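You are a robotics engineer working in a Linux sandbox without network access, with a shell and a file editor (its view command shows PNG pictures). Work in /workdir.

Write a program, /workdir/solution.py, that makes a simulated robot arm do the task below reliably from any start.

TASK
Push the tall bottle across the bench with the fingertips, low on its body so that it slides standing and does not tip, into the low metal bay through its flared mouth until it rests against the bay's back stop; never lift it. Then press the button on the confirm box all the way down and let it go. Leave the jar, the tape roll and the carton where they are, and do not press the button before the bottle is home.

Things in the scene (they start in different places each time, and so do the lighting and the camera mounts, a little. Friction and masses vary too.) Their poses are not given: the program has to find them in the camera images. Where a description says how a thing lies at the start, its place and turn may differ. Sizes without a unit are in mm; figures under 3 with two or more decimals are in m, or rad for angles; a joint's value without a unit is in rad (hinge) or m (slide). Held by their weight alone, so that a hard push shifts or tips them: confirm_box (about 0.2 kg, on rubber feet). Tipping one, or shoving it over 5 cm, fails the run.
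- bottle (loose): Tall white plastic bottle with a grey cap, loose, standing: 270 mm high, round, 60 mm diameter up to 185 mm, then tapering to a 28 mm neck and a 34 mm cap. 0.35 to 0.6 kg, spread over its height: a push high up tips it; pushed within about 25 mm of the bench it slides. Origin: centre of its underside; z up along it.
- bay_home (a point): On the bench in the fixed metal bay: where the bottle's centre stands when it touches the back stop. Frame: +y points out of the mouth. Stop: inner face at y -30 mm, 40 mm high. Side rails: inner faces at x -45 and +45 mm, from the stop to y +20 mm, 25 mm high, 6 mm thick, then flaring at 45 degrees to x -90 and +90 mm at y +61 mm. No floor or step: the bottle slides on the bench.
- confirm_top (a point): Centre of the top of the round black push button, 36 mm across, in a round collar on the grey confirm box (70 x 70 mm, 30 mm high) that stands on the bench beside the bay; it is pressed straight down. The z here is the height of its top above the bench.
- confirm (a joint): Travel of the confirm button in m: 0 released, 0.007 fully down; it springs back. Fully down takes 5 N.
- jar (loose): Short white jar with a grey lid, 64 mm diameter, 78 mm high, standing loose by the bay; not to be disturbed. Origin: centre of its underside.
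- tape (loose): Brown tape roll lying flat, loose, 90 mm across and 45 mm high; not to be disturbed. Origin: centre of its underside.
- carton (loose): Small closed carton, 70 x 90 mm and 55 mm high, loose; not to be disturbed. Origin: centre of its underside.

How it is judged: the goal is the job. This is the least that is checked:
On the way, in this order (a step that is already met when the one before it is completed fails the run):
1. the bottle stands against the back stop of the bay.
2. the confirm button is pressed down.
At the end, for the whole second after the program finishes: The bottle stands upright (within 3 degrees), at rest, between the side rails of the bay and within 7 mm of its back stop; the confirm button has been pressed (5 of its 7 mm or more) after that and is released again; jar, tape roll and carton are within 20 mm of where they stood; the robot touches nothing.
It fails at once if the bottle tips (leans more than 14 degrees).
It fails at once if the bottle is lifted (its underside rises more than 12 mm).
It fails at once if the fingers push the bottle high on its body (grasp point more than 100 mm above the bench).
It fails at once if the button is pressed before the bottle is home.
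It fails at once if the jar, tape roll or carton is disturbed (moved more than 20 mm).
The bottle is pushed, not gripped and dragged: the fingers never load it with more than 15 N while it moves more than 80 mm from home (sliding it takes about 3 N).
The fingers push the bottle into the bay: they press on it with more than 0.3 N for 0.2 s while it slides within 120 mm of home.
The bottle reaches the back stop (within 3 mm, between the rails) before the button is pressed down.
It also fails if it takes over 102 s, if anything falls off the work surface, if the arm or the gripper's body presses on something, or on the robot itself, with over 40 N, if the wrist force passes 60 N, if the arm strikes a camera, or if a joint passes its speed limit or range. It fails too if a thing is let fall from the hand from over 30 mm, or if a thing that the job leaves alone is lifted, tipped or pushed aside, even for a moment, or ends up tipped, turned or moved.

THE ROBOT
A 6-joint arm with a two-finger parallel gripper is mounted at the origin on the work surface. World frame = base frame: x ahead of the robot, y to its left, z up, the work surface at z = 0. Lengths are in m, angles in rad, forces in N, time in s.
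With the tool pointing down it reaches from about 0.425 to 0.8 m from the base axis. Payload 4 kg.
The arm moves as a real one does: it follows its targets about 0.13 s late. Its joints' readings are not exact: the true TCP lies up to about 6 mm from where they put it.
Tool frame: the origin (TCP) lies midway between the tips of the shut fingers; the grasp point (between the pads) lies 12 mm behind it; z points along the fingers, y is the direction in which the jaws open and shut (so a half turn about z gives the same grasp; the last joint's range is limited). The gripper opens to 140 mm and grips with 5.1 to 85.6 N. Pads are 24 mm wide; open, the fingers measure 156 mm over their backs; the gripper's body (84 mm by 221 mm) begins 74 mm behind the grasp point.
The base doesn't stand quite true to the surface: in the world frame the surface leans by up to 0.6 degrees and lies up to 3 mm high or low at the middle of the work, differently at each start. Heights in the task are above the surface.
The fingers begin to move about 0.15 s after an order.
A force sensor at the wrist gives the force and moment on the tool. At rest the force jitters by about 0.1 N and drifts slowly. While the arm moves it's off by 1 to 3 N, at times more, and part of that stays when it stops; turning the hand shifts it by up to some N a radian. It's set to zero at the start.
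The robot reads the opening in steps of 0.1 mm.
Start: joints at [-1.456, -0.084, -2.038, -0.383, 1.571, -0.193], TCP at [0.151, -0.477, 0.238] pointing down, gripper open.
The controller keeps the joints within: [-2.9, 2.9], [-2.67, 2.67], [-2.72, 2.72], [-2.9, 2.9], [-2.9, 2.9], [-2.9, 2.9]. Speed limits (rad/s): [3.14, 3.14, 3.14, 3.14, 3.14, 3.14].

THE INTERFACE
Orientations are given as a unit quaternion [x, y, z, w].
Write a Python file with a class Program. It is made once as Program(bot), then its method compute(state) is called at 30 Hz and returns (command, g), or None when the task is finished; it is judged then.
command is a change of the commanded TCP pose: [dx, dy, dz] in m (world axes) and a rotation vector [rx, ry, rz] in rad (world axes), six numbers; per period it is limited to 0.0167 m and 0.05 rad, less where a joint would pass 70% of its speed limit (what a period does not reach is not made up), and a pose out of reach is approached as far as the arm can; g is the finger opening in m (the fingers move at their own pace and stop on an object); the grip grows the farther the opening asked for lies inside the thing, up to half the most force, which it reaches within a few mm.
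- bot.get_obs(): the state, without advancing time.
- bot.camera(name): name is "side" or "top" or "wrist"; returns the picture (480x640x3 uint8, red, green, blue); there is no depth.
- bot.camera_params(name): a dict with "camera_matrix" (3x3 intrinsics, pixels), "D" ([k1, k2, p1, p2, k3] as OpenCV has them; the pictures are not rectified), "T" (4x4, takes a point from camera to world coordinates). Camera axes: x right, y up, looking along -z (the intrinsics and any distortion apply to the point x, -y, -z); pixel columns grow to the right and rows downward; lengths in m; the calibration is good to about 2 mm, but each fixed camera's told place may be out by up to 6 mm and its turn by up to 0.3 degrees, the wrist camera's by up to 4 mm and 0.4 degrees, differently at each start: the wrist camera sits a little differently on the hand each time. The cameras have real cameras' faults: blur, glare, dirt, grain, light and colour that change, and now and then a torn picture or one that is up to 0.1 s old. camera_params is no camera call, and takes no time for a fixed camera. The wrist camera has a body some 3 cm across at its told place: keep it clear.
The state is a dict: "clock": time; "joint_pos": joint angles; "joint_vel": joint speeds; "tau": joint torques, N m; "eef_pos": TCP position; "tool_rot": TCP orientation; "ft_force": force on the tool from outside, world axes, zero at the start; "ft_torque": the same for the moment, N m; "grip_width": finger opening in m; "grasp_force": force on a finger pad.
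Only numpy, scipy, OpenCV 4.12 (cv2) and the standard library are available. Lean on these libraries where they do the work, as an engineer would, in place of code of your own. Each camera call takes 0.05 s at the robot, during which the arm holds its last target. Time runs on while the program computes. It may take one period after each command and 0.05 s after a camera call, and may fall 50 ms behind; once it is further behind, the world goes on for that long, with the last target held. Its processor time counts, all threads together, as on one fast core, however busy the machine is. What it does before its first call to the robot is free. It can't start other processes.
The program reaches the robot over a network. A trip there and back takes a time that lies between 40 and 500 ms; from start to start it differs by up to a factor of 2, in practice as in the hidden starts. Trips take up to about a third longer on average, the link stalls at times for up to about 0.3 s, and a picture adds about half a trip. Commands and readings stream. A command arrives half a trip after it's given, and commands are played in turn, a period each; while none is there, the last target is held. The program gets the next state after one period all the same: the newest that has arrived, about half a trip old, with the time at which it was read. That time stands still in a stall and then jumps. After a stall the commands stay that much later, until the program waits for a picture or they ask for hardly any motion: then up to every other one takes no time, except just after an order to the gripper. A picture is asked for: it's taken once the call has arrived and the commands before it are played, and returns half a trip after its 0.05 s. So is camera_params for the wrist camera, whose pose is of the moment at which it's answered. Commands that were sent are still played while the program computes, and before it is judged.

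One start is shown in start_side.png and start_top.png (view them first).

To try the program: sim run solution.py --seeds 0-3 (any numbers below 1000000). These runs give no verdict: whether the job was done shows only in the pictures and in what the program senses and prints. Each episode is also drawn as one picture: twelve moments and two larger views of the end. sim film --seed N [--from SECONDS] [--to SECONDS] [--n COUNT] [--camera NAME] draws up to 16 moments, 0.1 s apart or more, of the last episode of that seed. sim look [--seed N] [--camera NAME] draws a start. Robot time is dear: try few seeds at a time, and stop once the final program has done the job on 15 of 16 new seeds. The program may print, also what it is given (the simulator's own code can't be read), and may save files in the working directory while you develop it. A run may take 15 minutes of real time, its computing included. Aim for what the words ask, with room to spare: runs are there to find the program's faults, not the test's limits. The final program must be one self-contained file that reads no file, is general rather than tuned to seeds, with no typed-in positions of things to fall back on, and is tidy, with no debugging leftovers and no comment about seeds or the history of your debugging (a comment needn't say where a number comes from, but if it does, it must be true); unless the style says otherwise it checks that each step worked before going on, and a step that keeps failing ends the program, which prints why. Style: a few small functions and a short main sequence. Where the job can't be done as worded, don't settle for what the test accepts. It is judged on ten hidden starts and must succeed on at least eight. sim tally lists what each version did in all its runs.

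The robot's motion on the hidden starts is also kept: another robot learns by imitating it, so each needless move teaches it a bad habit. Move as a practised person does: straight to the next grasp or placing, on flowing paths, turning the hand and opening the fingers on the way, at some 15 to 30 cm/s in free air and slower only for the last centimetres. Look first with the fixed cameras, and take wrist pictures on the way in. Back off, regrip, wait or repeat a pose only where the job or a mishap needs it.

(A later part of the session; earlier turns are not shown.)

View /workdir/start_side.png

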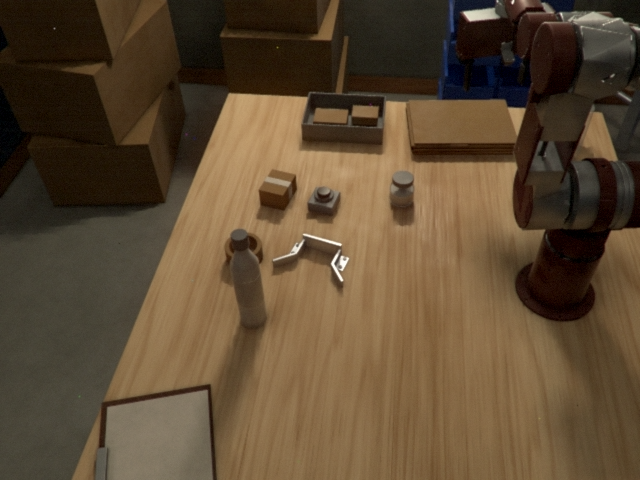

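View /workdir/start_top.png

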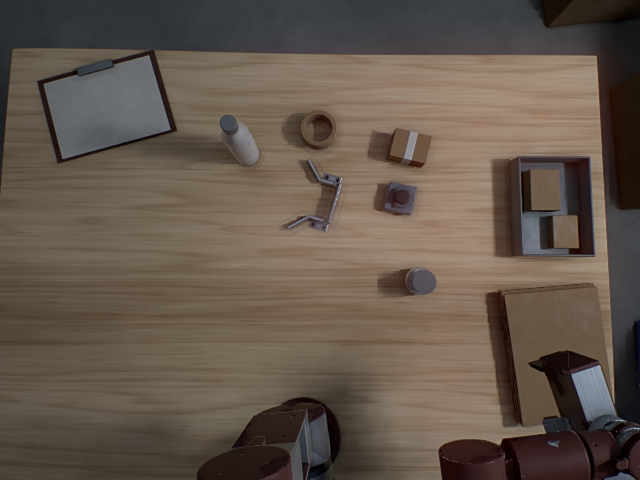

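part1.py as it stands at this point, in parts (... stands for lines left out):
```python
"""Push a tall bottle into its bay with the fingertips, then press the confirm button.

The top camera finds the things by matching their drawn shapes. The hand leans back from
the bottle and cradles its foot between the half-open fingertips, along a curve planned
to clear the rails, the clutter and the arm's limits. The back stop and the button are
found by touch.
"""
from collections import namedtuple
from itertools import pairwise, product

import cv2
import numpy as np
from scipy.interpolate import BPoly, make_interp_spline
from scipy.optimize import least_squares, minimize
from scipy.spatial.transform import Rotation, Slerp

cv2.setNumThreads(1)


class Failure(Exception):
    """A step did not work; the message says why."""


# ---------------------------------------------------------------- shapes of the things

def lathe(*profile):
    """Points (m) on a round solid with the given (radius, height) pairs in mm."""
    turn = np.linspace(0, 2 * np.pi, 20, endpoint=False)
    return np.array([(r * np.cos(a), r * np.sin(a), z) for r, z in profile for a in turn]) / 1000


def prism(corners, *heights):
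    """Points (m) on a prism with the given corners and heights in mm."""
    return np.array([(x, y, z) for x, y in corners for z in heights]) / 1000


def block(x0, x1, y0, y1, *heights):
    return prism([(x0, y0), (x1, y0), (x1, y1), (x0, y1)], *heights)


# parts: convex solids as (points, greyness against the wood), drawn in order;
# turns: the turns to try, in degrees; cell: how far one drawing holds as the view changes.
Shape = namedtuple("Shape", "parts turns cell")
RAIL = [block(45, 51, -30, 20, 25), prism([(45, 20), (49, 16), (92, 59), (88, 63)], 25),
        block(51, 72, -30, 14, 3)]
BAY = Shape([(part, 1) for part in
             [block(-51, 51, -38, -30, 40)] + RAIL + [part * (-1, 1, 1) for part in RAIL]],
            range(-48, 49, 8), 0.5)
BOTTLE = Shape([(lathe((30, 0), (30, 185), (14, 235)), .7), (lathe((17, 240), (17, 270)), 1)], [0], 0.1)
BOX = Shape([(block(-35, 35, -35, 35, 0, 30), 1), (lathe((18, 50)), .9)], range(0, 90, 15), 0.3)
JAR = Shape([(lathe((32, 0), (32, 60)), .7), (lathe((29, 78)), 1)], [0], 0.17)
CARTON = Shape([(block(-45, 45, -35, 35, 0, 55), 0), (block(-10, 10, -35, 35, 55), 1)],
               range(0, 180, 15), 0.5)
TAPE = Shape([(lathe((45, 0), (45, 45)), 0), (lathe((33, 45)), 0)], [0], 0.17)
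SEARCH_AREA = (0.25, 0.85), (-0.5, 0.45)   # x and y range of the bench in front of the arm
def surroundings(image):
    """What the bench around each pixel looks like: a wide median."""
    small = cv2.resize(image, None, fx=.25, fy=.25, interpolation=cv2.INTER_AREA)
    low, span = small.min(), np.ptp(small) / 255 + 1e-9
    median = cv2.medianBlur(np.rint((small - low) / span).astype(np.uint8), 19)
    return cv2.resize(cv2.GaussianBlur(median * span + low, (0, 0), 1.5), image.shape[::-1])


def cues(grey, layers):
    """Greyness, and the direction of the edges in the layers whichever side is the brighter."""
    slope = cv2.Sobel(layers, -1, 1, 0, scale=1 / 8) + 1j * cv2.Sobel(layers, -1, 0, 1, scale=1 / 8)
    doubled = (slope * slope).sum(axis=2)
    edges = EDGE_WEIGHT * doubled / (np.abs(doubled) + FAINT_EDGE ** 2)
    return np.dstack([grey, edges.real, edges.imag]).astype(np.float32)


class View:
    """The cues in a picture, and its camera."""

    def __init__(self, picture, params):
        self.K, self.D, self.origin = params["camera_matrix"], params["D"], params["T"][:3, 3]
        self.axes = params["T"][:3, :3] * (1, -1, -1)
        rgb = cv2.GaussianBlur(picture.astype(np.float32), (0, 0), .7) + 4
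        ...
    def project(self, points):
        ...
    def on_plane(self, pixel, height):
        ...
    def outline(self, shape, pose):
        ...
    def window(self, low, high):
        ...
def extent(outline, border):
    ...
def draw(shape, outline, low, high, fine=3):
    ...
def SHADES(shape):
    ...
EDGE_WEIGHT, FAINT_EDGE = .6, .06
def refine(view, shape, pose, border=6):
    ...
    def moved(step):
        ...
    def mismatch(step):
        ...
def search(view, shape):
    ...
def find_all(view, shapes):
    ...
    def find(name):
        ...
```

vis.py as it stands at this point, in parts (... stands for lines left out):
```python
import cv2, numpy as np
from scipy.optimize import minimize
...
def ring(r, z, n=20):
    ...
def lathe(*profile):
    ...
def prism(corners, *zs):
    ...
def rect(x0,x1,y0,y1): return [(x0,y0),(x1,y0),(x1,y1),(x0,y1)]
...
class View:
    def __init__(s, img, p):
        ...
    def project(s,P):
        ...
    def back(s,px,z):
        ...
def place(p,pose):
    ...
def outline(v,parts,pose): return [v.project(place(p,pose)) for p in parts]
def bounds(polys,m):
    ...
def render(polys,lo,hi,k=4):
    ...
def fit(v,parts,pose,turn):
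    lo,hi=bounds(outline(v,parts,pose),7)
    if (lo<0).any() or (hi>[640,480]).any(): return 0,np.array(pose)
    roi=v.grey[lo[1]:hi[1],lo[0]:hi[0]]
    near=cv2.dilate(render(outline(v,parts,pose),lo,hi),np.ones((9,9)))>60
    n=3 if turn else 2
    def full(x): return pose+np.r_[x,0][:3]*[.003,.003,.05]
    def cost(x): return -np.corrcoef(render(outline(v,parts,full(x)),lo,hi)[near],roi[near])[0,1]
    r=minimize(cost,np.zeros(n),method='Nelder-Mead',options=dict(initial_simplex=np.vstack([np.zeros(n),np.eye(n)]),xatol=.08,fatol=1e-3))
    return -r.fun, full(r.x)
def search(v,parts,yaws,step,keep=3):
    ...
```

```bash
cd /workdir; cat > solution.py <<'E'
"""Push a tall bottle into its bay with the fingertips, then press the confirm button.

The top camera finds the things by matching their drawn shapes, and one wrist picture on the
way in ties that to the hand. The hand leans back from the bottle and cradles its foot between
the half-open fingertips, along a curve planned to clear the rails, the clutter and the arm's
limits. The back stop and the button are found by touch.

A hand pose is (x, y, z, heading, lean): the fingers point down, leaning towards the heading.
A thing's pose is (x, y, turn).
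"""
from collections import namedtuple
from itertools import pairwise, product

import cv2
import numpy as np
from scipy.interpolate import BPoly
from scipy.optimize import least_squares, minimize
from scipy.spatial.transform import Rotation

cv2.setNumThreads(1)

PERIOD = 1 / 30
FREE_SPEED, PUSH_SPEED, CAREFUL_SPEED, FEEL_SPEED, CREEP_SPEED = .28, .11, .05, .016, .0025
ACCELERATION, JOINT_SPEED = .5, 1.4

LEAN = np.radians(30)     # keeps the wrist camera off the bottle and the gripper body over the jar
OPENING = .04             # the fingertips touch the bottle 42 degrees either side of the heading
CRADLE = .033             # from the TCP to the centre of a bottle that touches both fingertips
PUSH_HEIGHT = .015        # of the TCP; the fingertips' corners lie 6 mm above and below it
RUN_UP = .04              # gap to the bottle when the wrist picture is taken
STOP_DOUBT = .008         # the back stop is felt for from this far short of its expected place
BUTTON_TOP, BUTTON_TRAVEL = .05, .007
TOUCH = .25               # pad force that means contact; it reads half the load on the fingers


class Failure(Exception):
    """A step did not work; the message says why."""


def unit(angle):
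    return np.stack([np.cos(angle), np.sin(angle)], axis=-1)


def in_frame(points, pose):
    """Points on the bench in the frame of a thing."""
    return (points - pose[:2]) @ unit(pose[2] + np.array([0, np.pi / 2])).T


# ---------------------------------------------------------------- shapes of the things

def lathe(*profile):
    """Points (m) on a round solid with the given (radius, height) pairs in mm."""
    around = unit(np.linspace(0, 2 * np.pi, 20, endpoint=False))
    return np.array([(*(radius * way), z) for radius, z in profile for way in around]) / 1000


def prism(corners, *heights):
    """Points (m) on a prism with the given corners and heights in mm."""
    return np.array([(x, y, z) for x, y in corners for z in heights]) / 1000


def block(x0, x1, y0, y1, *heights):
    return prism([(x0, y0), (x1, y0), (x1, y1), (x0, y1)], *heights)


# parts: convex solids, drawn in order, as (points, greyness, tone); an edge shows between tones.
# turns: the turns to try, in degrees. cell: how far one drawing holds as the perspective changes.
Shape = namedtuple("Shape", "parts turns cell")
RAIL = [block(45, 51, -30, 20, 25), prism([(45, 20), (49, 16), (92, 59), (88, 63)], 25),
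        block(51, 72, -30, 14, 3)]
BAY = Shape([(points, 1, 1) for points in
             [block(-51, 51, -38, -30, 40), *RAIL, *(part * (-1, 1, 1) for part in RAIL)]],
            range(-48, 49, 8), .5)
BOTTLE = Shape([(lathe((30, 0), (30, 185), (14, 235)), .7, 1), (lathe((17, 240), (17, 270)), 1, 2)],
               [0], .1)
BOTTLE_BODY = Shape([(lathe((30, 0), (30, 185), (24, 205)), .7, 1)], [0], .1)
BOX = Shape([(block(-35, 35, -35, 35, 0, 30), 1, 1), (lathe((18, 50)), .9, 2)], range(0, 90, 15), .3)
CLUTTER = {
    "jar": Shape([(lathe((32, 0), (32, 60)), .7, 1), (lathe((29, 78)), 1, 2)], [0], .17),
    "carton": Shape([(block(-45, 45, -35, 35, 0, 55), 0, 1), (block(-10, 10, -35, 35, 55), 1, 2)],
                    range(0, 180, 15), .5),
    "tape": Shape([(lathe((45, 0), (45, 45)), 0, 1), (lathe((33, 45)), 0, 2)], [0], .17)}
BENCH_X, BENCH_Y = (.25, .85), (-.5, .45)   # the part of the bench that is searched
GOOD_MATCH = .42


# ---------------------------------------------------------------- vision

def surroundings(image):
    """What the bench around each pixel looks like: a wide median."""
    small = cv2.resize(image, None, fx=.25, fy=.25, interpolation=cv2.INTER_AREA)
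    low, step = small.min(), np.ptp(small) / 255 + 1e-9
    median = cv2.medianBlur(np.rint((small - low) / step).astype(np.uint8), 19)
    return cv2.resize(cv2.GaussianBlur(median * step + low, (0, 0), 1.5), image.shape[::-1])


def cues(grey, layers):
    """Greyness, and the direction of the edges in the layers whichever side is the brighter."""
    slope = np.atleast_3d(cv2.Sobel(layers, -1, 1, 0) + 1j * cv2.Sobel(layers, -1, 0, 1))
    doubled = (slope * slope).sum(axis=2)
    edges = doubled / (np.abs(doubled) + .23)
    return np.dstack([grey, edges.real, edges.imag]).astype(np.float32)


class View:
    """The cues in a picture, and its camera."""

    def __init__(self, picture, params, scale=1.):
        self.K, self.D = params["camera_matrix"].copy(), params["D"]
        self.K[:2] *= scale
        self.K[:2, 2] += (scale - 1) / 2
        self.origin, self.axes = params["T"][:3, 3], params["T"][:3, :3] * (1, -1, -1)
        rgb = cv2.resize(picture.astype(np.float32), None, fx=scale, fy=scale, interpolation=cv2.INTER_AREA)
        rgb = cv2.GaussianBlur(rgb, (0, 0), .7) + 4
        light = rgb.sum(axis=2)
        warmth = 1 - 3 * rgb[..., 2] / light
        wood = surroundings(warmth)
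        grey = np.clip((wood - warmth) / (.7 * np.maximum(wood, 0) + .056), 0, 1)
        self.cues = cues(grey, np.dstack([np.log(light), 2 * warmth]))
        self.size = np.array(light.shape[::-1])

    def project(self, points):
        local = (points - self.origin) @ self.axes
        flat = local[:, :2] / local[:, 2:]
        r2 = (flat ** 2).sum(axis=1, keepdims=True)
        return flat * (1 + self.D[0] * r2 + self.D[1] * r2 ** 2) * np.diag(self.K)[:2] + self.K[:2, 2]

    def on_plane(self, pixel, height):
        ray = self.axes @ np.append(cv2.undistortPoints(pixel.reshape(1, 1, 2), self.K, self.D), 1)
        return (self.origin + ray * (height - self.origin[2]) / ray[2])[:2]

    def outline(self, shape, pose):
        """Pixel positions of the points of each part."""
        c, s = unit(pose[2])
        turn = np.array([[c, s, 0], [-s, c, 0], [0, 0, 1]])
        return [self.project(points @ turn + (*pose[:2], 0)) for points, *_ in shape.parts]

    def window(self, low, high):
        return self.cues[low[1]:high[1], low[0]:high[0]]

    def wipe(self, shape, pose):
        for pixels in self.outline(shape, pose):
            hull = cv2.convexHull(np.rint(pixels).astype(np.int32))
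            cv2.fillConvexPoly(self.cues, hull, (0, 0, 0))
            cv2.polylines(self.cues, [hull], True, (0, 0, 0), 4)


def extent(outline, border):
    pixels = np.vstack(outline)
    return pixels.min(axis=0).astype(int) - border, pixels.max(axis=0).astype(int) + 2 + border


def draw(shape, outline, low, high, fine=3):
    """The cues that a shape would give within a box of pixels."""
    width, height = high - low
    canvas = np.zeros((height * fine, width * fine, 2), np.float32)
    for pixels, (_, grey, tone) in zip(outline, shape.parts):
        corners = np.rint(((pixels - low + .5) * fine - .5) * 16).astype(np.int32)
        cv2.fillConvexPoly(canvas, cv2.convexHull(corners), (grey, .42 * tone), shift=4)
    canvas = cv2.resize(canvas, (width, height), interpolation=cv2.INTER_AREA)
    return cues(*cv2.split(cv2.GaussianBlur(canvas, (0, 0), .9)))


def refine(view, shape, pose, spread=0):
    """(correlation, pose) of the best match near a pose, trying `spread` steps of 6 mm each way."""
    low, high = np.clip(extent(view.outline(shape, pose), 6 + 3 * spread), 0, view.size)
    seen, free = view.window(low, high), 2 + (len(shape.turns) > 1)
    if not seen.size:
        return 0., pose
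    seen = seen - cv2.mean(seen)[:3]

    def moved(step):
        return pose + np.append(step, 0)[:3] * (.003, .003, .05)

    def mismatch(step):
        drawn = draw(shape, view.outline(shape, moved(step)), low, high)
        drawn = drawn - cv2.mean(drawn)[:3]
        return -np.vdot(seen, drawn) / (np.linalg.norm(seen) * np.linalg.norm(drawn) + 1e-9)

    start = min(product(range(-2 * spread, 2 * spread + 1, 2), repeat=free), key=mismatch)
    best = minimize(mismatch, start, method="Nelder-Mead", options=dict(
        initial_simplex=start + np.eye(free + 1, free, -1), xatol=.15, fatol=2e-3, maxfev=60))
    return -best.fun, moved(best.x)


def find(view, shape, y_range):
    """(correlation, pose) of the best match in a strip of the bench."""
    height = np.vstack([points for points, *_ in shape.parts])[:, 2].mean()
    grid = [np.linspace(a, b, max(round((b - a) / shape.cell), 1) + 1) for a, b in (BENCH_X, y_range)]
    matches = []
    for xs, ys in product(*map(pairwise, grid)):
        centre = np.mean(xs), np.mean(ys)
        middle, *corners = view.project(np.array([(*xy, height) for xy in (centre, *zip(xs, ys))]))
        slack = np.abs(corners - middle).max(axis=0).astype(int) + 2
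        for turn in np.radians(shape.turns):
            outline = view.outline(shape, (*centre, turn))
            low, high = extent(outline, 5)
            start, end = np.clip((low - slack, high + slack), 0, view.size)
            if np.all(end - start >= high - low):
                halved = map(cv2.pyrDown, (view.window(start, end), draw(shape, outline, low, high)))
                _, score, _, spot = cv2.minMaxLoc(cv2.matchTemplate(*halved, cv2.TM_CCOEFF_NORMED))
                matches.append((score, middle + start + 2 * np.array(spot) - low, turn))
    _, pixel, turn = max(matches, key=lambda match: match[0])
    return refine(view, shape, np.append(view.on_plane(pixel, height), turn))


def find_things(view):
    """Poses of the things that show. The bottle stands before the bay, the others beside it.
    The best match is settled first and wiped, so that no two shapes claim the same thing."""
    score, bay = find(view, BAY, BENCH_Y)
    if score < GOOD_MATCH:
        return {}
    view.wipe(BAY, bay)
    jobs = {name: (shape, (BENCH_Y[0], bay[1] + .24)) for name, shape in {"box": BOX, **CLUTTER}.items()}
    jobs["bottle"] = BOTTLE, (bay[1], BENCH_Y[1])
    found, pending = {"bay": bay}, {name: find(view, *job) for name, job in jobs.items()}
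    while pending:
        best = max(pending, key=lambda name: pending[name][0])
        score, pose = pending.pop(best)
        if score < GOOD_MATCH:
            break
        found[best] = pose
        view.wipe(jobs[best][0], pose)
        for name, (_, other) in pending.items():
            if np.linalg.norm(other[:2] - pose[:2]) < .065:
                pending[name] = find(view, *jobs[name])
    return found


def steady_view(bot):
    """A top view from two pictures, with a third to outvote one that is torn."""
    pictures = [bot.camera("top").astype(np.float32) for _ in range(2)]
    first, second = (cv2.GaussianBlur(picture[..., 1] / picture.mean(), (0, 0), 1.5) for picture in pictures)
    if np.count_nonzero(np.abs(first - second) > .2) > 30:
        pictures.append(bot.camera("top"))
    return View(np.median(pictures, axis=0), bot.camera_params("top"))


def survey(bot):
    for _ in range(3):
        scene = find_things(steady_view(bot))
        missing = [name for name in ("bay", "bottle", "box") if name not in scene]
        if not missing:
            return scene
    raise Failure(f"cannot see the {' or the '.join(missing)}")


# ---------------------------------------------------------------- the arm and its room to move

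SHOULDER_HEIGHT, UPPER_ARM, FOREARM, SIDE_STEP, WRIST_LINK, TOOL = .3015, .3155, .3128, .0957, .2271, .2605
# Balls (x, y, z, radius) in the tool frame round the fingers, body, bracket, camera and wrist.
HAND_BALLS = np.array([(0, 0, -.01, .028), (0, 0, -.055, .035), (-.04, 0, -.105, .03),
                       *((0, y, -.15, .058) for y in np.linspace(-.09, .09, 5)),
                       (.07, .017, -.181, .02), (0, 0, -.23, .045)])
RAIL_LINE = np.vstack([np.linspace((.045, -.03), (.045, .02), 8), np.linspace((.05, .025), (.09, .061), 8)])
CLUTTER_RADIUS = {"jar": .032, "carton": .057, "tape": .045, "box": .05}


def orientation(poses):
    heading, lean = np.asarray(poses)[..., 3:].T
    return Rotation.from_euler("ZYX", np.stack([heading, -lean, 0 * lean + np.pi], axis=-1))


def arm_at(poses):
    """Joint angles, shoulder-to-wrist offsets (out, up), and balls round the wrist links."""
    tool_x, _, tool_z = orientation(poses).as_matrix().transpose(2, 0, 1)
    fifth = poses[:, :3] - TOOL * tool_z
    base = np.arctan2(fifth[:, 1], fifth[:, 0]) - np.arcsin(SIDE_STEP / np.hypot(*fifth[:, :2].T).clip(.1))
    side = np.c_[unit(base + np.pi / 2), 0 * base]
    link = np.cross(tool_z, side)
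    link /= np.linalg.norm(link, axis=1, keepdims=True)
    fourth = fifth - WRIST_LINK * link
    out, up = (fourth[:, :2] * unit(base)).sum(axis=1), fourth[:, 2] - SHOULDER_HEIGHT
    elbow = -2 * np.arccos((np.hypot(out, up) / (UPPER_ARM + FOREARM)).clip(0, 1))
    shoulder = np.arctan2(out, up) + elbow / 2
    joints = np.c_[base, shoulder, elbow, np.arccos(link[:, 2]) - shoulder + elbow,
                   np.arccos((tool_z * side).sum(axis=1)),
                   np.arctan2((tool_x * np.cross(tool_z, link)).sum(axis=1), (tool_x * link).sum(axis=1))]
    balls = [(fifth - along * link, .043) for along in np.arange(0, .21, .04)]
    balls += [(fourth - across * side, .058) for across in np.arange(-.01, .15, .05)]
    return joints, (out, up), balls


def bottle_gap(balls, bottle):
    """Room between each ball and the bottle; negative inside it."""
    centres, radii = np.array([centre for centre, _ in balls]), np.array([[radius] for _, radius in balls])
    beside, above = np.linalg.norm(centres[..., :2] - bottle, axis=-1) - .03, centres[..., 2] - .27
    return (np.hypot(beside.clip(0), above.clip(0)) + np.maximum(beside, above).clip(None, 0) - radii).ravel()


def arm_shortfall(poses, bottle):
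    """By how much (m) the arm lacks room: stretched, folded, near its base, wound up, near the bottle."""
    joints, (out, up), balls = arm_at(poses)
    span = np.hypot(out, up)
    return np.r_[span - .595, .19 - span, .16 - out, .1 * (np.abs(joints[:, 5]) - 2.7),
                 .035 - bottle_gap(balls, bottle)].clip(0)


def bezier(points, count):
    return BPoly(np.asarray(points)[:, None], [0, 1])(np.linspace(0, 1, count))


def plan_push(scene, goal, direction):
    """(hand poses, worst shortfall) of a stroke that brings the bottle to a goal along a direction."""
    start = scene["bottle"][:2]
    length = np.linalg.norm(goal - start)
    rails = np.vstack([RAIL_LINE, RAIL_LINE * (-1, 1)])
    others = [(scene[name][:2], radius) for name, radius in CLUTTER_RADIUS.items() if name in scene]

    def stroke(choice, count):
        track = bezier([start, start + length * choice[:2],
                        goal - length * abs(choice[2]) * unit(direction), goal], count)
        heading = direction + bezier(choice[3:], count)
        tcp = track - CRADLE * unit(heading)
        poses = np.c_[tcp, np.full(count, PUSH_HEIGHT), heading, np.full(count, LEAN)]
        run_up = np.linspace(poses[0] - (*RUN_UP * unit(heading[0]), 0, 0, 0), poses[0], count // 8, False)
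        step = np.gradient(track, axis=0, edge_order=2) @ (1, 1j)
        return np.vstack([run_up, poses]), track, step, np.angle(step * np.exp(-1j * heading))

    def shortfall(poses, track, slip):
        low = np.vstack([track, poses[:, :2]])
        to_rails = np.linalg.norm(in_frame(low, scene["bay"])[:, None] - rails, axis=-1).min(axis=1)
        bottle = np.vstack([np.tile(start, (len(poses) - len(track), 1)), track])
        return np.concatenate([arm_shortfall(poses, bottle), .043 - to_rails, .1 * (np.abs(slip) - .4),
                               *(radius + .05 - np.linalg.norm(low - centre, axis=1) for centre, radius in others)
                               ]).clip(0)

    def cost(choice):
        poses, track, step, slip = stroke(choice, 24)
        return np.r_[400 * shortfall(poses, track, slip), slip, 2 * slip[-1], 3 * np.diff(poses[:, 3]),
                     100 * np.abs(np.diff(step)) / length]

    entry = goal - .45 * length * unit(direction)
    lead = (entry - start) / 2 / length
    swing = np.angle(lead @ (1, 1j) * np.exp(-1j * direction))
    best = least_squares(cost, np.r_[lead, .45, swing * np.linspace(1, 0, 4)], ftol=.003, max_nfev=30).x
    poses, track, _, slip = stroke(best, 96)
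    return poses, shortfall(poses, track, slip).max()


def next_stroke(scene):
    """(hand poses, whether it ends at home). A bottle that cannot be pushed in from where it
    stands is first pushed out before the mouth."""
    bay, bottle = scene["bay"], scene["bottle"][:2]
    poses, lack = plan_push(scene, bay[:2], bay[2] - np.pi / 2)
    if lack < .006:
        return poses, True
    outward = bay[2] + np.pi / 2 + .3 * np.sign(in_frame(bottle, bay)[0])
    poses, lack = plan_push(scene, bottle + .13 * unit(outward), outward)
    if lack < .006:
        return poses, False
    raise Failure("the arm has no room to push the bottle from where it stands")


def plan_flight(start, end, bottle):
    """Hand poses on a short, smooth path through the air that keeps clear of the bottle."""
    def shortfall(poses):
        hand = poses[:, None, :3] + HAND_BALLS[:, :3] @ orientation(poses).as_matrix().transpose(0, 2, 1)
        from_ends = np.linalg.norm(poses[:, None, :3] - (start[:3], end[:3]), axis=-1)
        room = (.01 + .4 * from_ends.min(axis=1)).clip(0, .04)
        gaps = bottle_gap(list(zip(hand.swapaxes(0, 1), HAND_BALLS[:, 3])), bottle).reshape(-1, len(poses))
        aside = np.linalg.norm(poses[:, None, :2] - (start[:2], end[:2]), axis=-1)
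        floor = ((start[2], end[2]) + np.array([1.5, 2.5]) * (aside - (.02, 0)).clip(0)).min(axis=1).clip(0, .14)
        return np.r_[arm_shortfall(poses, bottle), (room - gaps).ravel(), floor - poses[:, 2]].clip(0)

    def path(choice, count):
        inner = np.linspace(start, end, 6)[1:-1]
        inner[:, :3], inner[:, 4] = np.split(choice.reshape(4, 4), [3], axis=1)[0], choice[3::4]
        return bezier([start, *inner, end], count)

    def cost(choice):
        poses = path(choice, 40)
        moves = np.diff(poses * (1, 1, 1, .2, .2), axis=0)
        return np.r_[100 * shortfall(poses), 10 * moves.ravel(), 60 * np.diff(moves, axis=0).ravel()]

    guess = np.linspace(start, end, 6)[[0, 1, 4, 5]][:, [0, 1, 2, 4]]
    guess[:, 2] = .35, .5, .5, .35
    poses = path(least_squares(cost, guess.ravel(), ftol=.01, max_nfev=25).x, 160)
    if shortfall(poses).max() > .018:
        raise Failure("found no clear way past the bottle")
    return poses


def press_pose(button, bottle):
    """Hand pose just over the button, leaning away from the bottle no more than the arm needs."""
    heading = np.arctan2(*(button - bottle)[::-1])
    poses = np.array([(*button, BUTTON_TOP - BUTTON_TRAVEL, heading, -lean) for lean in np.arange(0, .45, .05)])
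    pose = min(poses, key=lambda pose: arm_shortfall(pose[None], bottle).max())
    return pose + (0, 0, .02, 0, 0)


def timed(poses, speed, end_speed=0.):
    """The poses resampled at the control rate, within the speed, joint and acceleration limits."""
    moves = np.diff(poses[:, :3], axis=0)
    length = np.linalg.norm(moves, axis=1) + 1e-9
    joint_move = np.abs(np.diff(arm_at(poses)[0], axis=0)).max(axis=1) + 1e-9
    bend = np.linalg.norm(np.diff(moves / length[:, None], axis=0), axis=1) / length[1:] + 1e-9
    limit = np.minimum(np.broadcast_to(speed, len(poses))[1:-1], (JOINT_SPEED * length / joint_move)[1:])
    limit = np.r_[0, np.minimum(limit, np.sqrt(2 * ACCELERATION / bend)), end_speed]
    along = np.r_[0, np.cumsum(length)]
    pace = np.sqrt((limit ** 2 + 2 * ACCELERATION * np.abs(along[:, None] - along)).min(axis=1))
    clock = np.r_[0, np.cumsum(2 * length / (pace[1:] + pace[:-1]))]
    ticks = np.linspace(0, clock[-1], int(clock[-1] / PERIOD) + 2)[1:]
    return np.column_stack([np.interp(ticks, clock, column) for column in poses.T])


# ---------------------------------------------------------------- moving

class Hand:
    """The commanded pose. Its moves are generators that yield one command a period."""

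    def __init__(self, bot):
        self.bot, self.opening = bot, OPENING
        camera = bot.camera_params("wrist")
        self.sync()
        self.wrist_camera = {**camera, "T": np.linalg.inv(self.frame()) @ camera["T"]}

    @property
    def load(self):
        return self.state["grasp_force"]

    def frame(self):
        frame = np.eye(4)
        frame[:3, :3], frame[:3, 3] = self.rotation.as_matrix(), self.pose[:3]
        return frame

    def sync(self):
        """Take the pose of the resting arm as the commanded one."""
        self.state = self.bot.get_obs()
        self.rotation = Rotation.from_quat(self.state["tool_rot"])
        heading, pitch, _ = self.rotation.as_euler("ZYX")
        self.pose = np.r_[self.state["eef_pos"], heading, -pitch]

    def step(self, pose):
        rotation = orientation(pose)
        command = np.r_[pose[:3] - self.pose[:3], (rotation * self.rotation.inv()).as_rotvec()]
        self.pose, self.rotation = pose, rotation
        self.state = yield command, self.opening

    def follow(self, poses, speed, end_speed=0.):
        for pose in timed(poses, speed, end_speed):
            yield from self.step(pose)

    def shift(self, offset, speed):
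        yield from self.follow(np.linspace(self.pose, self.pose + (*offset, 0, 0), 30), speed)

    def hold(self, seconds):
        for _ in range(round(seconds / PERIOD)):
            yield from self.step(self.pose)

    def feel(self, direction, reach, lead, touch, force):
        """Advance until the pads bear `force`; returns the distance moved since they last bore
        under `touch`, or None if nothing is met within reach. The readings come late, so the
        command only creeps once it is `lead` beyond the last place known to be free."""
        start = free = self.pose[:3] @ direction
        while self.load < force:
            if self.load < touch:
                free = self.state["eef_pos"] @ direction
            ahead = self.pose[:3] @ direction
            if ahead > start + reach:
                return None
            step = np.clip(free + lead - ahead, CREEP_SPEED * PERIOD, FEEL_SPEED * PERIOD)
            yield from self.step(self.pose + (*step * direction, 0, 0))
        return self.state["eef_pos"] @ direction - free

    def wrist_view(self):
        picture = self.bot.camera("wrist")
        self.sync()
        return View(picture, {**self.wrist_camera, "T": self.frame() @ self.wrist_camera["T"]}, 1 / 3)


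# ---------------------------------------------------------------- the steps of the job

def approach(hand, stroke, bottle):
    """Fly to the start of a stroke; returns where the hand sees the bottle less where it was expected."""
    yield from hand.follow(plan_flight(hand.pose, stroke[0] + (0, 0, .012, 0, 0), bottle[:2]), FREE_SPEED)
    yield from hand.hold(.15)
    for _ in range(3):
        score, seen = refine(hand.wrist_view(), BOTTLE_BODY, bottle, spread=3)
        if score > .3 and np.linalg.norm(seen - bottle) < .025:
            return (seen - bottle)[:2]
    raise Failure("the wrist camera does not see the bottle in front of the fingers")


def push(hand, stroke, to_home):
    """Slide the bottle along a stroke; returns whether it got there, or met the stop if to_home."""
    along = np.r_[0, np.cumsum(np.linalg.norm(np.diff(stroke[:, :2], axis=0), axis=1))]
    left = along[-1] - along
    way = np.append((stroke[-1] - stroke[-2])[:2] / (along[-1] - along[-2]), 0)
    poses = stroke + np.outer((1 - along / (.8 * RUN_UP)).clip(0) ** 2, hand.pose - stroke[0])
    speed = np.minimum(np.interp(along, [RUN_UP + .005, RUN_UP + .04], [CAREFUL_SPEED, PUSH_SPEED]),
                       np.interp(left, [STOP_DOUBT, .025, .05, .09], [FEEL_SPEED, CAREFUL_SPEED, CAREFUL_SPEED, PUSH_SPEED]))
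    keep = left >= STOP_DOUBT * to_home
    loads = []
    for pose in timed(poses[keep], speed[keep], FEEL_SPEED * to_home):
        yield from hand.step(pose)
        if np.linalg.norm(hand.state["eef_pos"] - poses[0, :3]) > RUN_UP + .015:
            loads.append(hand.load)
        if hand.load > 6 or len(loads) > 15 and max(loads[-15:]) < .1:
            print("the bottle is blocked" if hand.load > 6 else "the bottle left the fingers")
            return False
    if not to_home:
        return True
    firm = np.median(loads or [1.5]) + 2.5
    return (yield from hand.feel(way, 3 * STOP_DOUBT, .0035, firm, firm)) is not None


def look_at_bottle(bot, scene, expected):
    """The bottle's pose in the top view, or None if it does not show."""
    view = View(bot.camera("top"), bot.camera_params("top"))
    score, pose = refine(view, BOTTLE, np.append(expected, 0), spread=2)
    if score < .35:
        score, pose = find(view, BOTTLE, (scene["bay"][1] - .03, BENCH_Y[1]))
    return pose if score >= .35 else None


def bring_home(hand, scene):
    """Push the bottle to the stop; returns the offset from the top camera's places to the hand's."""
    for _ in range(4):
        stroke, to_home = next_stroke(scene)
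        offset = yield from approach(hand, stroke, scene["bottle"])
        arrived = yield from push(hand, stroke + (*offset, 0, 0, 0), to_home)
        cradled = hand.state["eef_pos"][:2] + CRADLE * unit(hand.pose[3])
        yield from hand.shift((*-.018 * unit(hand.pose[3]), .004), PUSH_SPEED)
        seen = look_at_bottle(hand.bot, scene, cradled - offset)
        if seen is None and not arrived:
            raise Failure("lost sight of the bottle")
        scene["bottle"] = np.append(cradled - offset, 0) if seen is None else seen
        across, short = in_frame(scene["bottle"][:2], scene["bay"])
        if to_home and arrived and abs(across) < .02 and abs(short) < .009:
            return cradled - scene["bottle"][:2]
    raise Failure("the bottle does not reach the back stop")


def press_button(hand, button, bottle):
    hand.opening = 0.
    poses = plan_flight(hand.pose, press_pose(button, bottle), bottle)
    yield from hand.follow(poses, FREE_SPEED, FEEL_SPEED)
    travel = yield from hand.feel(np.array([0, 0, -1.]), .032, BUTTON_TRAVEL - .001, TOUCH, 3.2)
    yield from hand.shift((0, 0, .05), FREE_SPEED)
    if travel is None or travel < .005:
        raise Failure("the button did not go down")


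def job(bot):
    scene = survey(bot)
    hand = Hand(bot)
    offset = yield from bring_home(hand, scene)
    yield from press_button(hand, scene["box"][:2] + offset, scene["bottle"][:2] + offset)


class Program:
    def __init__(self, bot):
        self.steps, self.started = job(bot), False

    def compute(self, state):
        try:
            command = self.steps.send(state if self.started else None)
        except StopIteration:
            return None
        except Failure as failure:
            print("stopped:", failure)
            return None
        self.started = True
        return command
E
cat > tp.py <<'E'
from solution import *
import solution as S, pickle,time,sys
np.set_printoptions(precision=2,suppress=True,linewidth=200)
R=pickle.load(open('R.pkl','rb'))
if len(sys.argv)>1:
    rng=np.random.default_rng(int(sys.argv[1])); R=[]
    while len(R)<120:
        bay=rng.uniform([.42,-.23,-.34],[.66,.05,.34]); b=rng.uniform([.38,.06,0],[.69,.35,0]); box=np.r_[rng.uniform([.41,-.46],[.66,-.19]),0]
        l=in_frame(b[:2],bay)
        if not .42<np.hypot(*b[:2])<.73 or np.hypot(*l)<.14 or l[1]<.05 or np.hypot(*(np.abs(l)-[.09,.06]))<.06 or not .14<np.hypot(*(box-bay)[:2])<.33 or in_frame(box[:2],bay)[1]>-.12: continue
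        R.append(dict(bay=bay,bottle=b,box=box))
img=np.full((1500,2000,3),255,np.uint8)
for i,sc in enumerate(R):
    sc=dict(sc); pose=np.array([.151,-.472,.233,-1.263,0]); out=f'{i} '; P=lambda p:np.int32(np.c_[(i%8)*250+130-p[:,1]*240,(i//8)*165+205-p[:,0]*240]); flag=False
    def poly(p,c): cv2.polylines(img,[P(p)],False,c,1,cv2.LINE_AA)
    try:
        for k in range(3):
            t=time.time(); st,home=next_stroke(sc); t1=time.time(); fl=plan_flight(pose,st[0]+(0,0,.012,0,0),sc['bottle'][:2]); t2=time.time()
            tr=st[12:,:2]+CRADLE*unit(st[12:,3]); slip=np.degrees(np.angle(np.gradient(tr,axis=0)@(1,1j)*np.exp(-1j*st[12:,3])))
            j=arm_at(np.vstack([st,fl]))
            out+=f'home{int(home)} slip {slip[0]:.0f} {np.abs(slip).max():.0f} {slip[-1]:.0f} len {np.linalg.norm(np.diff(tr,axis=0),axis=1).sum()/np.linalg.norm(tr[0]-tr[-1]):.2f} fly {len(timed(fl,.28))/30:.1f}s z{fl[:,2].max():.2f} q3 {-j[0][:,2].max():.2f}-{-j[0][:,2].min():.2f} q6 {j[0][:,5].max():.2f} cpu {t1-t:.2f} {t2-t1:.2f} | '
            poly(fl,(200,200,200)); poly(tr,(0,0,255)); cv2.circle(img,P(tr)[0].tolist(),7,(0,0,255))
            sc['bottle']=np.r_[tr[-1],0]; pose=st[-1]+(*-.018*unit(st[-1,3]),.004,0,0)
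            if home: break
            flag=True
        pp=press_pose(sc['box'][:2],sc['bottle'][:2]); t=time.time(); fl=plan_flight(pose,pp,sc['bottle'][:2]); poly(fl,(0,160,0))
        out+=f'lean {np.degrees(pp[4]):.0f} fly {len(timed(fl,.28))/30:.1f}s z{fl[:,2].max():.2f} cpu {time.time()-t:.2f}'
    except Failure as e: out+=f'FAIL {e} {sc["bottle"]} {sc["bay"]} {sc["box"]} {in_frame(sc["bottle"][:2],sc["bay"])}'; flag=True
    c,s=unit(sc['bay'][2]); poly(np.vstack([RAIL_LINE[::-1],RAIL_LINE*(-1,1)])@[[c,s],[-s,c]]+sc['bay'][:2],(255,0,0))
    if len(sys.argv)==1 or flag: print(out)
if len(sys.argv)==1: cv2.imwrite('m.png',img)
E
OPENBLAS_NUM_THREADS=1 python3 tp.py
```

View /workdir/m.png

```text
0 home1 slip -0 3 -3 len 1.01 fly 4.1s z0.30 q3 1.93-2.15 q6 1.86 cpu 0.16 0.31 | lean 0 fly 3.5s z0.32 cpu 0.26
1 home1 slip 1 5 -5 len 1.04 fly 4.1s z0.30 q3 1.49-2.25 q6 1.78 cpu 0.12 0.14 | lean 0 fly 3.5s z0.35 cpu 0.20
2 home1 slip 0 1 -1 len 1.00 fly 3.7s z0.28 q3 1.96-2.24 q6 1.65 cpu 0.08 0.23 | lean 0 fly 2.9s z0.25 cpu 0.25
3 home1 slip -23 23 6 len 1.03 fly 4.4s z0.29 q3 1.00-2.30 q6 2.34 cpu 0.23 0.17 | lean 0 fly 3.0s z0.23 cpu 0.31
4 home1 slip 1 5 -5 len 1.03 fly 4.6s z0.33 q3 1.83-2.13 q6 1.87 cpu 0.11 0.27 | lean 0 fly 2.7s z0.24 cpu 0.35
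5 home1 slip 0 0 -0 len 1.00 fly 4.3s z0.35 q3 1.80-2.17 q6 2.06 cpu 0.08 0.16 | lean 0 fly 2.8s z0.25 cpu 0.20
6 home1 slip 1 1 -1 len 1.00 fly 4.1s z0.28 q3 1.87-2.19 q6 1.96 cpu 0.08 0.31 | lean 0 fly 3.0s z0.23 cpu 0.26
7 home1 slip -23 23 6 len 1.02 fly 4.1s z0.25 q3 1.45-2.31 q6 2.36 cpu 0.22 0.41 | lean 0 fly 3.0s z0.26 cpu 0.20
8 home1 slip -21 23 3 len 1.01 fly 4.6s z0.28 q3 1.37-2.44 q6 2.19 cpu 0.20 0.15 | lean 0 fly 3.4s z0.28 cpu 0.28
9 home1 slip -1 2 -2 len 1.01 fly 4.9s z0.36 q3 1.51-2.15 q6 2.19 cpu 0.08 0.20 | lean 0 fly 3.2s z0.29 cpu 0.25
10 home1 slip -10 10 3 len 1.00 fly 4.7s z0.36 q3 1.67-2.46 q6 2.19 cpu 0.26 0.13 | lean 0 fly 3.5s z0.37 cpu 0.21
11 home1 slip 1 2 -2 len 1.01 fly 4.2s z0.28 q3 1.58-2.24 q6 1.98 cpu 0.07 0.19 | lean 0 fly 3.2s z0.29 cpu 0.14
12 home1 slip -15 15 2 len 1.00 fly 4.7s z0.27 q3 0.75-2.24 q6 2.34 cpu 0.20 0.31 | lean 0 fly 2.9s z0.23 cpu 0.33
13 home1 slip -3 3 -0 len 1.00 fly 4.7s z0.30 q3 0.87-2.23 q6 2.19 cpu 0.13 0.16 | lean 0 fly 2.9s z0.24 cpu 0.34
14 home0 slip -8 9 0 len 1.00 fly 3.1s z0.23 q3 2.06-2.53 q6 -0.19 cpu 0.33 0.31 | home1 slip 2 4 -4 len 1.03 fly 3.2s z0.27 q3 1.82-2.53 q6 1.67 cpu 0.12 0.28 | lean 0 fly 3.0s z0.25 cpu 0.37
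15 home1 slip 11 11 -6 len 1.03 fly 4.5s z0.35 q3 1.72-2.54 q6 1.51 cpu 0.17 0.36 | lean 0 fly 2.8s z0.24 cpu 0.20
16 home1 slip 11 11 -3 len 1.02 fly 4.4s z0.34 q3 1.84-2.54 q6 1.52 cpu 0.12 0.46 | lean 0 fly 3.0s z0.27 cpu 0.22
17 home1 slip -14 14 2 len 1.00 fly 4.6s z0.27 q3 0.65-2.29 q6 2.32 cpu 0.22 0.33 | lean 0 fly 2.7s z0.25 cpu 0.34
18 home1 slip -18 18 5 len 1.00 fly 4.7s z0.28 q3 0.73-2.22 q6 2.35 cpu 0.12 0.17 | lean 0 fly 3.0s z0.28 cpu 0.23
19 home1 slip -6 6 2 len 1.00 fly 4.6s z0.34 q3 1.84-2.49 q6 2.19 cpu 0.18 0.35 | lean -3 fly 3.7s z0.35 cpu 0.29
20 home0 slip -0 0 -0 len 1.00 fly 3.5s z0.23 q3 1.47-2.19 q6 -0.19 cpu 0.31 0.14 | home1 slip -16 16 4 len 1.01 fly 4.0s z0.33 q3 1.44-2.42 q6 2.31 cpu 0.28 0.18 | lean 0 fly 3.4s z0.33 cpu 0.24
21 home1 slip -6 6 4 len 1.00 fly 4.9s z0.37 q3 1.75-2.53 q6 2.19 cpu 0.21 0.30 | lean -20 fly 3.5s z0.37 cpu 0.18
22 home1 slip -23 23 5 len 1.02 fly 4.0s z0.28 q3 1.35-2.19 q6 2.35 cpu 0.25 0.11 | lean 0 fly 2.8s z0.25 cpu 0.15
23 home1 slip 1 2 -2 len 1.00 fly 4.2s z0.30 q3 1.72-2.13 q6 1.73 cpu 0.07 0.11 | lean 0 fly 2.7s z0.24 cpu 0.38
24 home1 slip -24 24 6 len 1.02 fly 4.5s z0.34 q3 1.17-2.28 q6 2.36 cpu 0.15 0.12 | lean 0 fly 2.7s z0.23 cpu 0.23
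25 home1 slip -3 3 2 len 1.00 fly 4.5s z0.35 q3 1.83-2.42 q6 2.19 cpu 0.09 0.20 | FAIL found no clear way past the bottle [ 0.47 -0.13  0.  ] [ 0.47 -0.13  0.26] [0.77 0.38 0.35] [0. 0.]
26 home1 slip -18 18 3 len 1.00 fly 4.6s z0.27 q3 0.65-2.27 q6 2.35 cpu 0.15 0.20 | lean 0 fly 3.1s z0.28 cpu 0.20
27 home1 slip -0 1 1 len 1.00 fly 4.6s z0.37 q3 1.24-2.27 q6 2.19 cpu 0.07 0.08 | lean 0 fly 3.1s z0.24 cpu 0.23
28 home1 slip 1 1 -1 len 1.00 fly 4.7s z0.37 q3 1.71-2.14 q6 2.10 cpu 0.09 0.09 | lean 0 fly 3.1s z0.29 cpu 0.26
29 home1 slip 1 2 -2 len 1.01 fly 3.9s z0.31 q3 1.98-2.29 q6 1.51 cpu 0.10 0.13 | lean 0 fly 3.0s z0.25 cpu 0.17
30 home1 slip -11 11 3 len 1.01 fly 4.6s z0.38 q3 1.20-2.26 q6 2.26 cpu 0.24 0.15 | lean 0 fly 3.0s z0.25 cpu 0.17
31 home1 slip 0 1 -1 len 1.00 fly 4.4s z0.34 q3 1.89-2.23 q6 2.07 cpu 0.05 0.15 | lean 0 fly 3.0s z0.24 cpu 0.27
32 home1 slip 3 4 -4 len 1.04 fly 4.5s z0.33 q3 1.86-2.54 q6 1.62 cpu 0.10 0.27 | lean 0 fly 3.2s z0.34 cpu 0.14
33 home1 slip -13 13 4 len 1.00 fly 4.6s z0.32 q3 1.64-2.51 q6 2.25 cpu 0.24 0.23 | lean -11 fly 3.7s z0.37 cpu 0.20
34 home1 slip -1 1 -1 len 1.00 fly 4.5s z0.32 q3 1.48-2.16 q6 2.19 cpu 0.09 0.13 | lean 0 fly 2.9s z0.26 cpu 0.20
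35 home1 slip -0 1 1 len 1.00 fly 4.1s z0.30 q3 1.73-2.12 q6 2.04 cpu 0.06 0.29 | lean -9 fly 3.2s z0.29 cpu 0.27
36 home1 slip -8 8 4 len 1.01 fly 4.4s z0.33 q3 1.09-2.24 q6 2.19 cpu 0.17 0.18 | lean 0 fly 3.0s z0.24 cpu 0.29
37 home0 slip 0 0 0 len 1.00 fly 3.6s z0.23 q3 1.44-2.23 q6 -0.19 cpu 0.29 0.14 | home1 slip -15 15 4 len 1.01 fly 4.0s z0.33 q3 1.45-2.40 q6 2.29 cpu 0.21 0.13 | lean 0 fly 3.5s z0.36 cpu 0.16
38 home1 slip -1 1 1 len 1.00 fly 4.3s z0.26 q3 1.50-2.27 q6 2.08 cpu 0.06 0.25 | lean 0 fly 3.0s z0.25 cpu 0.24
39 home1 slip -0 4 -4 len 1.02 fly 4.0s z0.30 q3 1.60-2.28 q6 1.57 cpu 0.08 0.11 | lean 0 fly 2.8s z0.23 cpu 0.33
40 home1 slip 0 1 -0 len 1.00 fly 4.6s z0.35 q3 1.40-2.24 q6 2.19 cpu 0.08 0.21 | lean 0 fly 3.2s z0.28 cpu 0.40
41 home1 slip 1 5 -5 len 1.03 fly 4.5s z0.41 q3 1.63-2.43 q6 1.65 cpu 0.11 0.15 | lean 0 fly 3.0s z0.26 cpu 0.26
42 home1 slip -0 0 0 len 1.00 fly 3.9s z0.25 q3 1.69-2.31 q6 1.86 cpu 0.04 0.35 | lean 0 fly 3.0s z0.25 cpu 0.17
43 home1 slip -0 3 -3 len 1.01 fly 4.4s z0.39 q3 1.68-2.53 q6 1.41 cpu 0.13 0.20 | lean 0 fly 2.7s z0.22 cpu 0.17
44 home1 slip -15 15 1 len 1.00 fly 4.6s z0.26 q3 0.65-2.29 q6 2.22 cpu 0.25 0.11 | lean 0 fly 2.8s z0.25 cpu 0.22
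45 home1 slip -14 14 3 len 1.00 fly 4.4s z0.37 q3 1.44-2.28 q6 2.34 cpu 0.17 0.11 | lean 0 fly 3.3s z0.34 cpu 0.18
46 home1 slip 0 1 -1 len 1.00 fly 4.6s z0.34 q3 1.90-2.14 q6 1.97 cpu 0.06 0.21 | lean 0 fly 3.0s z0.24 cpu 0.26
47 home1 slip 0 1 -1 len 1.00 fly 4.3s z0.25 q3 1.17-2.28 q6 2.13 cpu 0.07 0.35 | lean 0 fly 2.9s z0.25 cpu 0.32
48 home1 slip -21 21 5 len 1.04 fly 4.4s z0.32 q3 1.17-2.28 q6 2.32 cpu 0.24 0.20 | lean 0 fly 3.1s z0.24 cpu 0.27
49 home1 slip 0 1 -1 len 1.00 fly 4.4s z0.35 q3 1.87-2.48 q6 1.71 cpu 0.07 0.29 | lean 0 fly 2.7s z0.24 cpu 0.21
50 home1 slip -6 6 0 len 1.00 fly 4.7s z0.34 q3 1.50-2.33 q6 2.19 cpu 0.13 0.23 | lean 0 fly 3.3s z0.35 cpu 0.20
51 home1 slip -0 1 1 len 1.00 fly 3.9s z0.26 q3 1.72-2.28 q6 1.91 cpu 0.07 0.38 | lean 0 fly 2.7s z0.23 cpu 0.45
52 home1 slip -4 4 0 len 1.00 fly 4.6s z0.35 q3 1.69-2.37 q6 2.19 cpu 0.11 0.20 | lean -6 fly 2.8s z0.26 cpu 0.30
53 home1 slip 0 4 -4 len 1.02 fly 4.3s z0.27 q3 1.78-2.22 q6 1.79 cpu 0.15 0.36 | lean 0 fly 2.9s z0.25 cpu 0.17
54 home1 slip -23 23 5 len 1.06 fly 4.1s z0.24 q3 1.39-2.33 q6 2.35 cpu 0.28 0.35 | lean 0 fly 3.3s z0.31 cpu 0.20
55 home1 slip 0 0 -0 len 1.00 fly 4.6s z0.26 q3 1.02-2.22 q6 2.15 cpu 0.04 0.23 | lean 0 fly 2.9s z0.24 cpu 0.31
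56 home1 slip -10 10 3 len 1.01 fly 4.4s z0.26 q3 1.54-2.37 q6 2.19 cpu 0.25 0.37 | lean 0 fly 3.3s z0.34 cpu 0.16
57 home1 slip -11 11 4 len 1.01 fly 4.5s z0.25 q3 1.05-2.26 q6 2.19 cpu 0.20 0.39 | lean 0 fly 2.8s z0.22 cpu 0.23
58 home1 slip -5 5 0 len 1.00 fly 4.4s z0.26 q3 1.50-2.26 q6 2.19 cpu 0.11 0.27 | lean -11 fly 2.9s z0.26 cpu 0.38
59 home1 slip 18 18 -6 len 1.03 fly 4.5s z0.35 q3 1.75-2.53 q6 1.58 cpu 0.30 0.36 | lean 0 fly 2.7s z0.25 cpu 0.21
60 home1 slip 10 10 -4 len 1.02 fly 4.5s z0.34 q3 1.92-2.55 q6 1.38 cpu 0.12 0.25 | lean 0 fly 2.9s z0.23 cpu 0.24
61 home1 slip 0 1 -1 len 1.00 fly 4.5s z0.35 q3 1.16-2.28 q6 2.17 cpu 0.07 0.19 | lean 0 fly 2.8s z0.23 cpu 0.39
62 home1 slip 1 5 -5 len 1.03 fly 4.5s z0.29 q3 1.58-2.12 q6 1.77 cpu 0.11 0.19 | lean 0 fly 3.4s z0.35 cpu 0.24
63 home1 slip 2 5 -5 len 1.04 fly 4.5s z0.36 q3 1.80-2.36 q6 1.86 cpu 0.09 0.23 | lean 0 fly 3.3s z0.30 cpu 0.38
64 home1 slip -9 9 3 len 1.00 fly 4.8s z0.36 q3 1.79-2.50 q6 2.19 cpu 0.27 0.18 | lean -20 fly 3.4s z0.31 cpu 0.35
65 home1 slip -0 0 0 len 1.00 fly 4.0s z0.29 q3 1.82-2.24 q6 1.85 cpu 0.05 0.17 | lean 0 fly 3.0s z0.24 cpu 0.18
66 home1 slip 0 1 -1 len 1.00 fly 4.5s z0.28 q3 1.22-2.23 q6 2.10 cpu 0.08 0.23 | lean 0 fly 3.0s z0.27 cpu 0.24
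67 home1 slip -7 7 -0 len 1.00 fly 4.7s z0.34 q3 1.51-2.37 q6 2.19 cpu 0.24 0.36 | lean -9 fly 2.8s z0.25 cpu 0.37
68 home1 slip 1 2 -1 len 1.00 fly 4.3s z0.38 q3 1.92-2.27 q6 1.84 cpu 0.09 0.26 | lean 0 fly 3.3s z0.32 cpu 0.17
69 home0 slip -3 3 -0 len 1.00 fly 3.1s z0.24 q3 2.06-2.53 q6 -0.19 cpu 0.38 0.26 | home1 slip 1 4 -4 len 1.03 fly 3.6s z0.30 q3 1.80-2.53 q6 1.62 cpu 0.12 0.21 | lean 0 fly 3.0s z0.24 cpu 0.32
```

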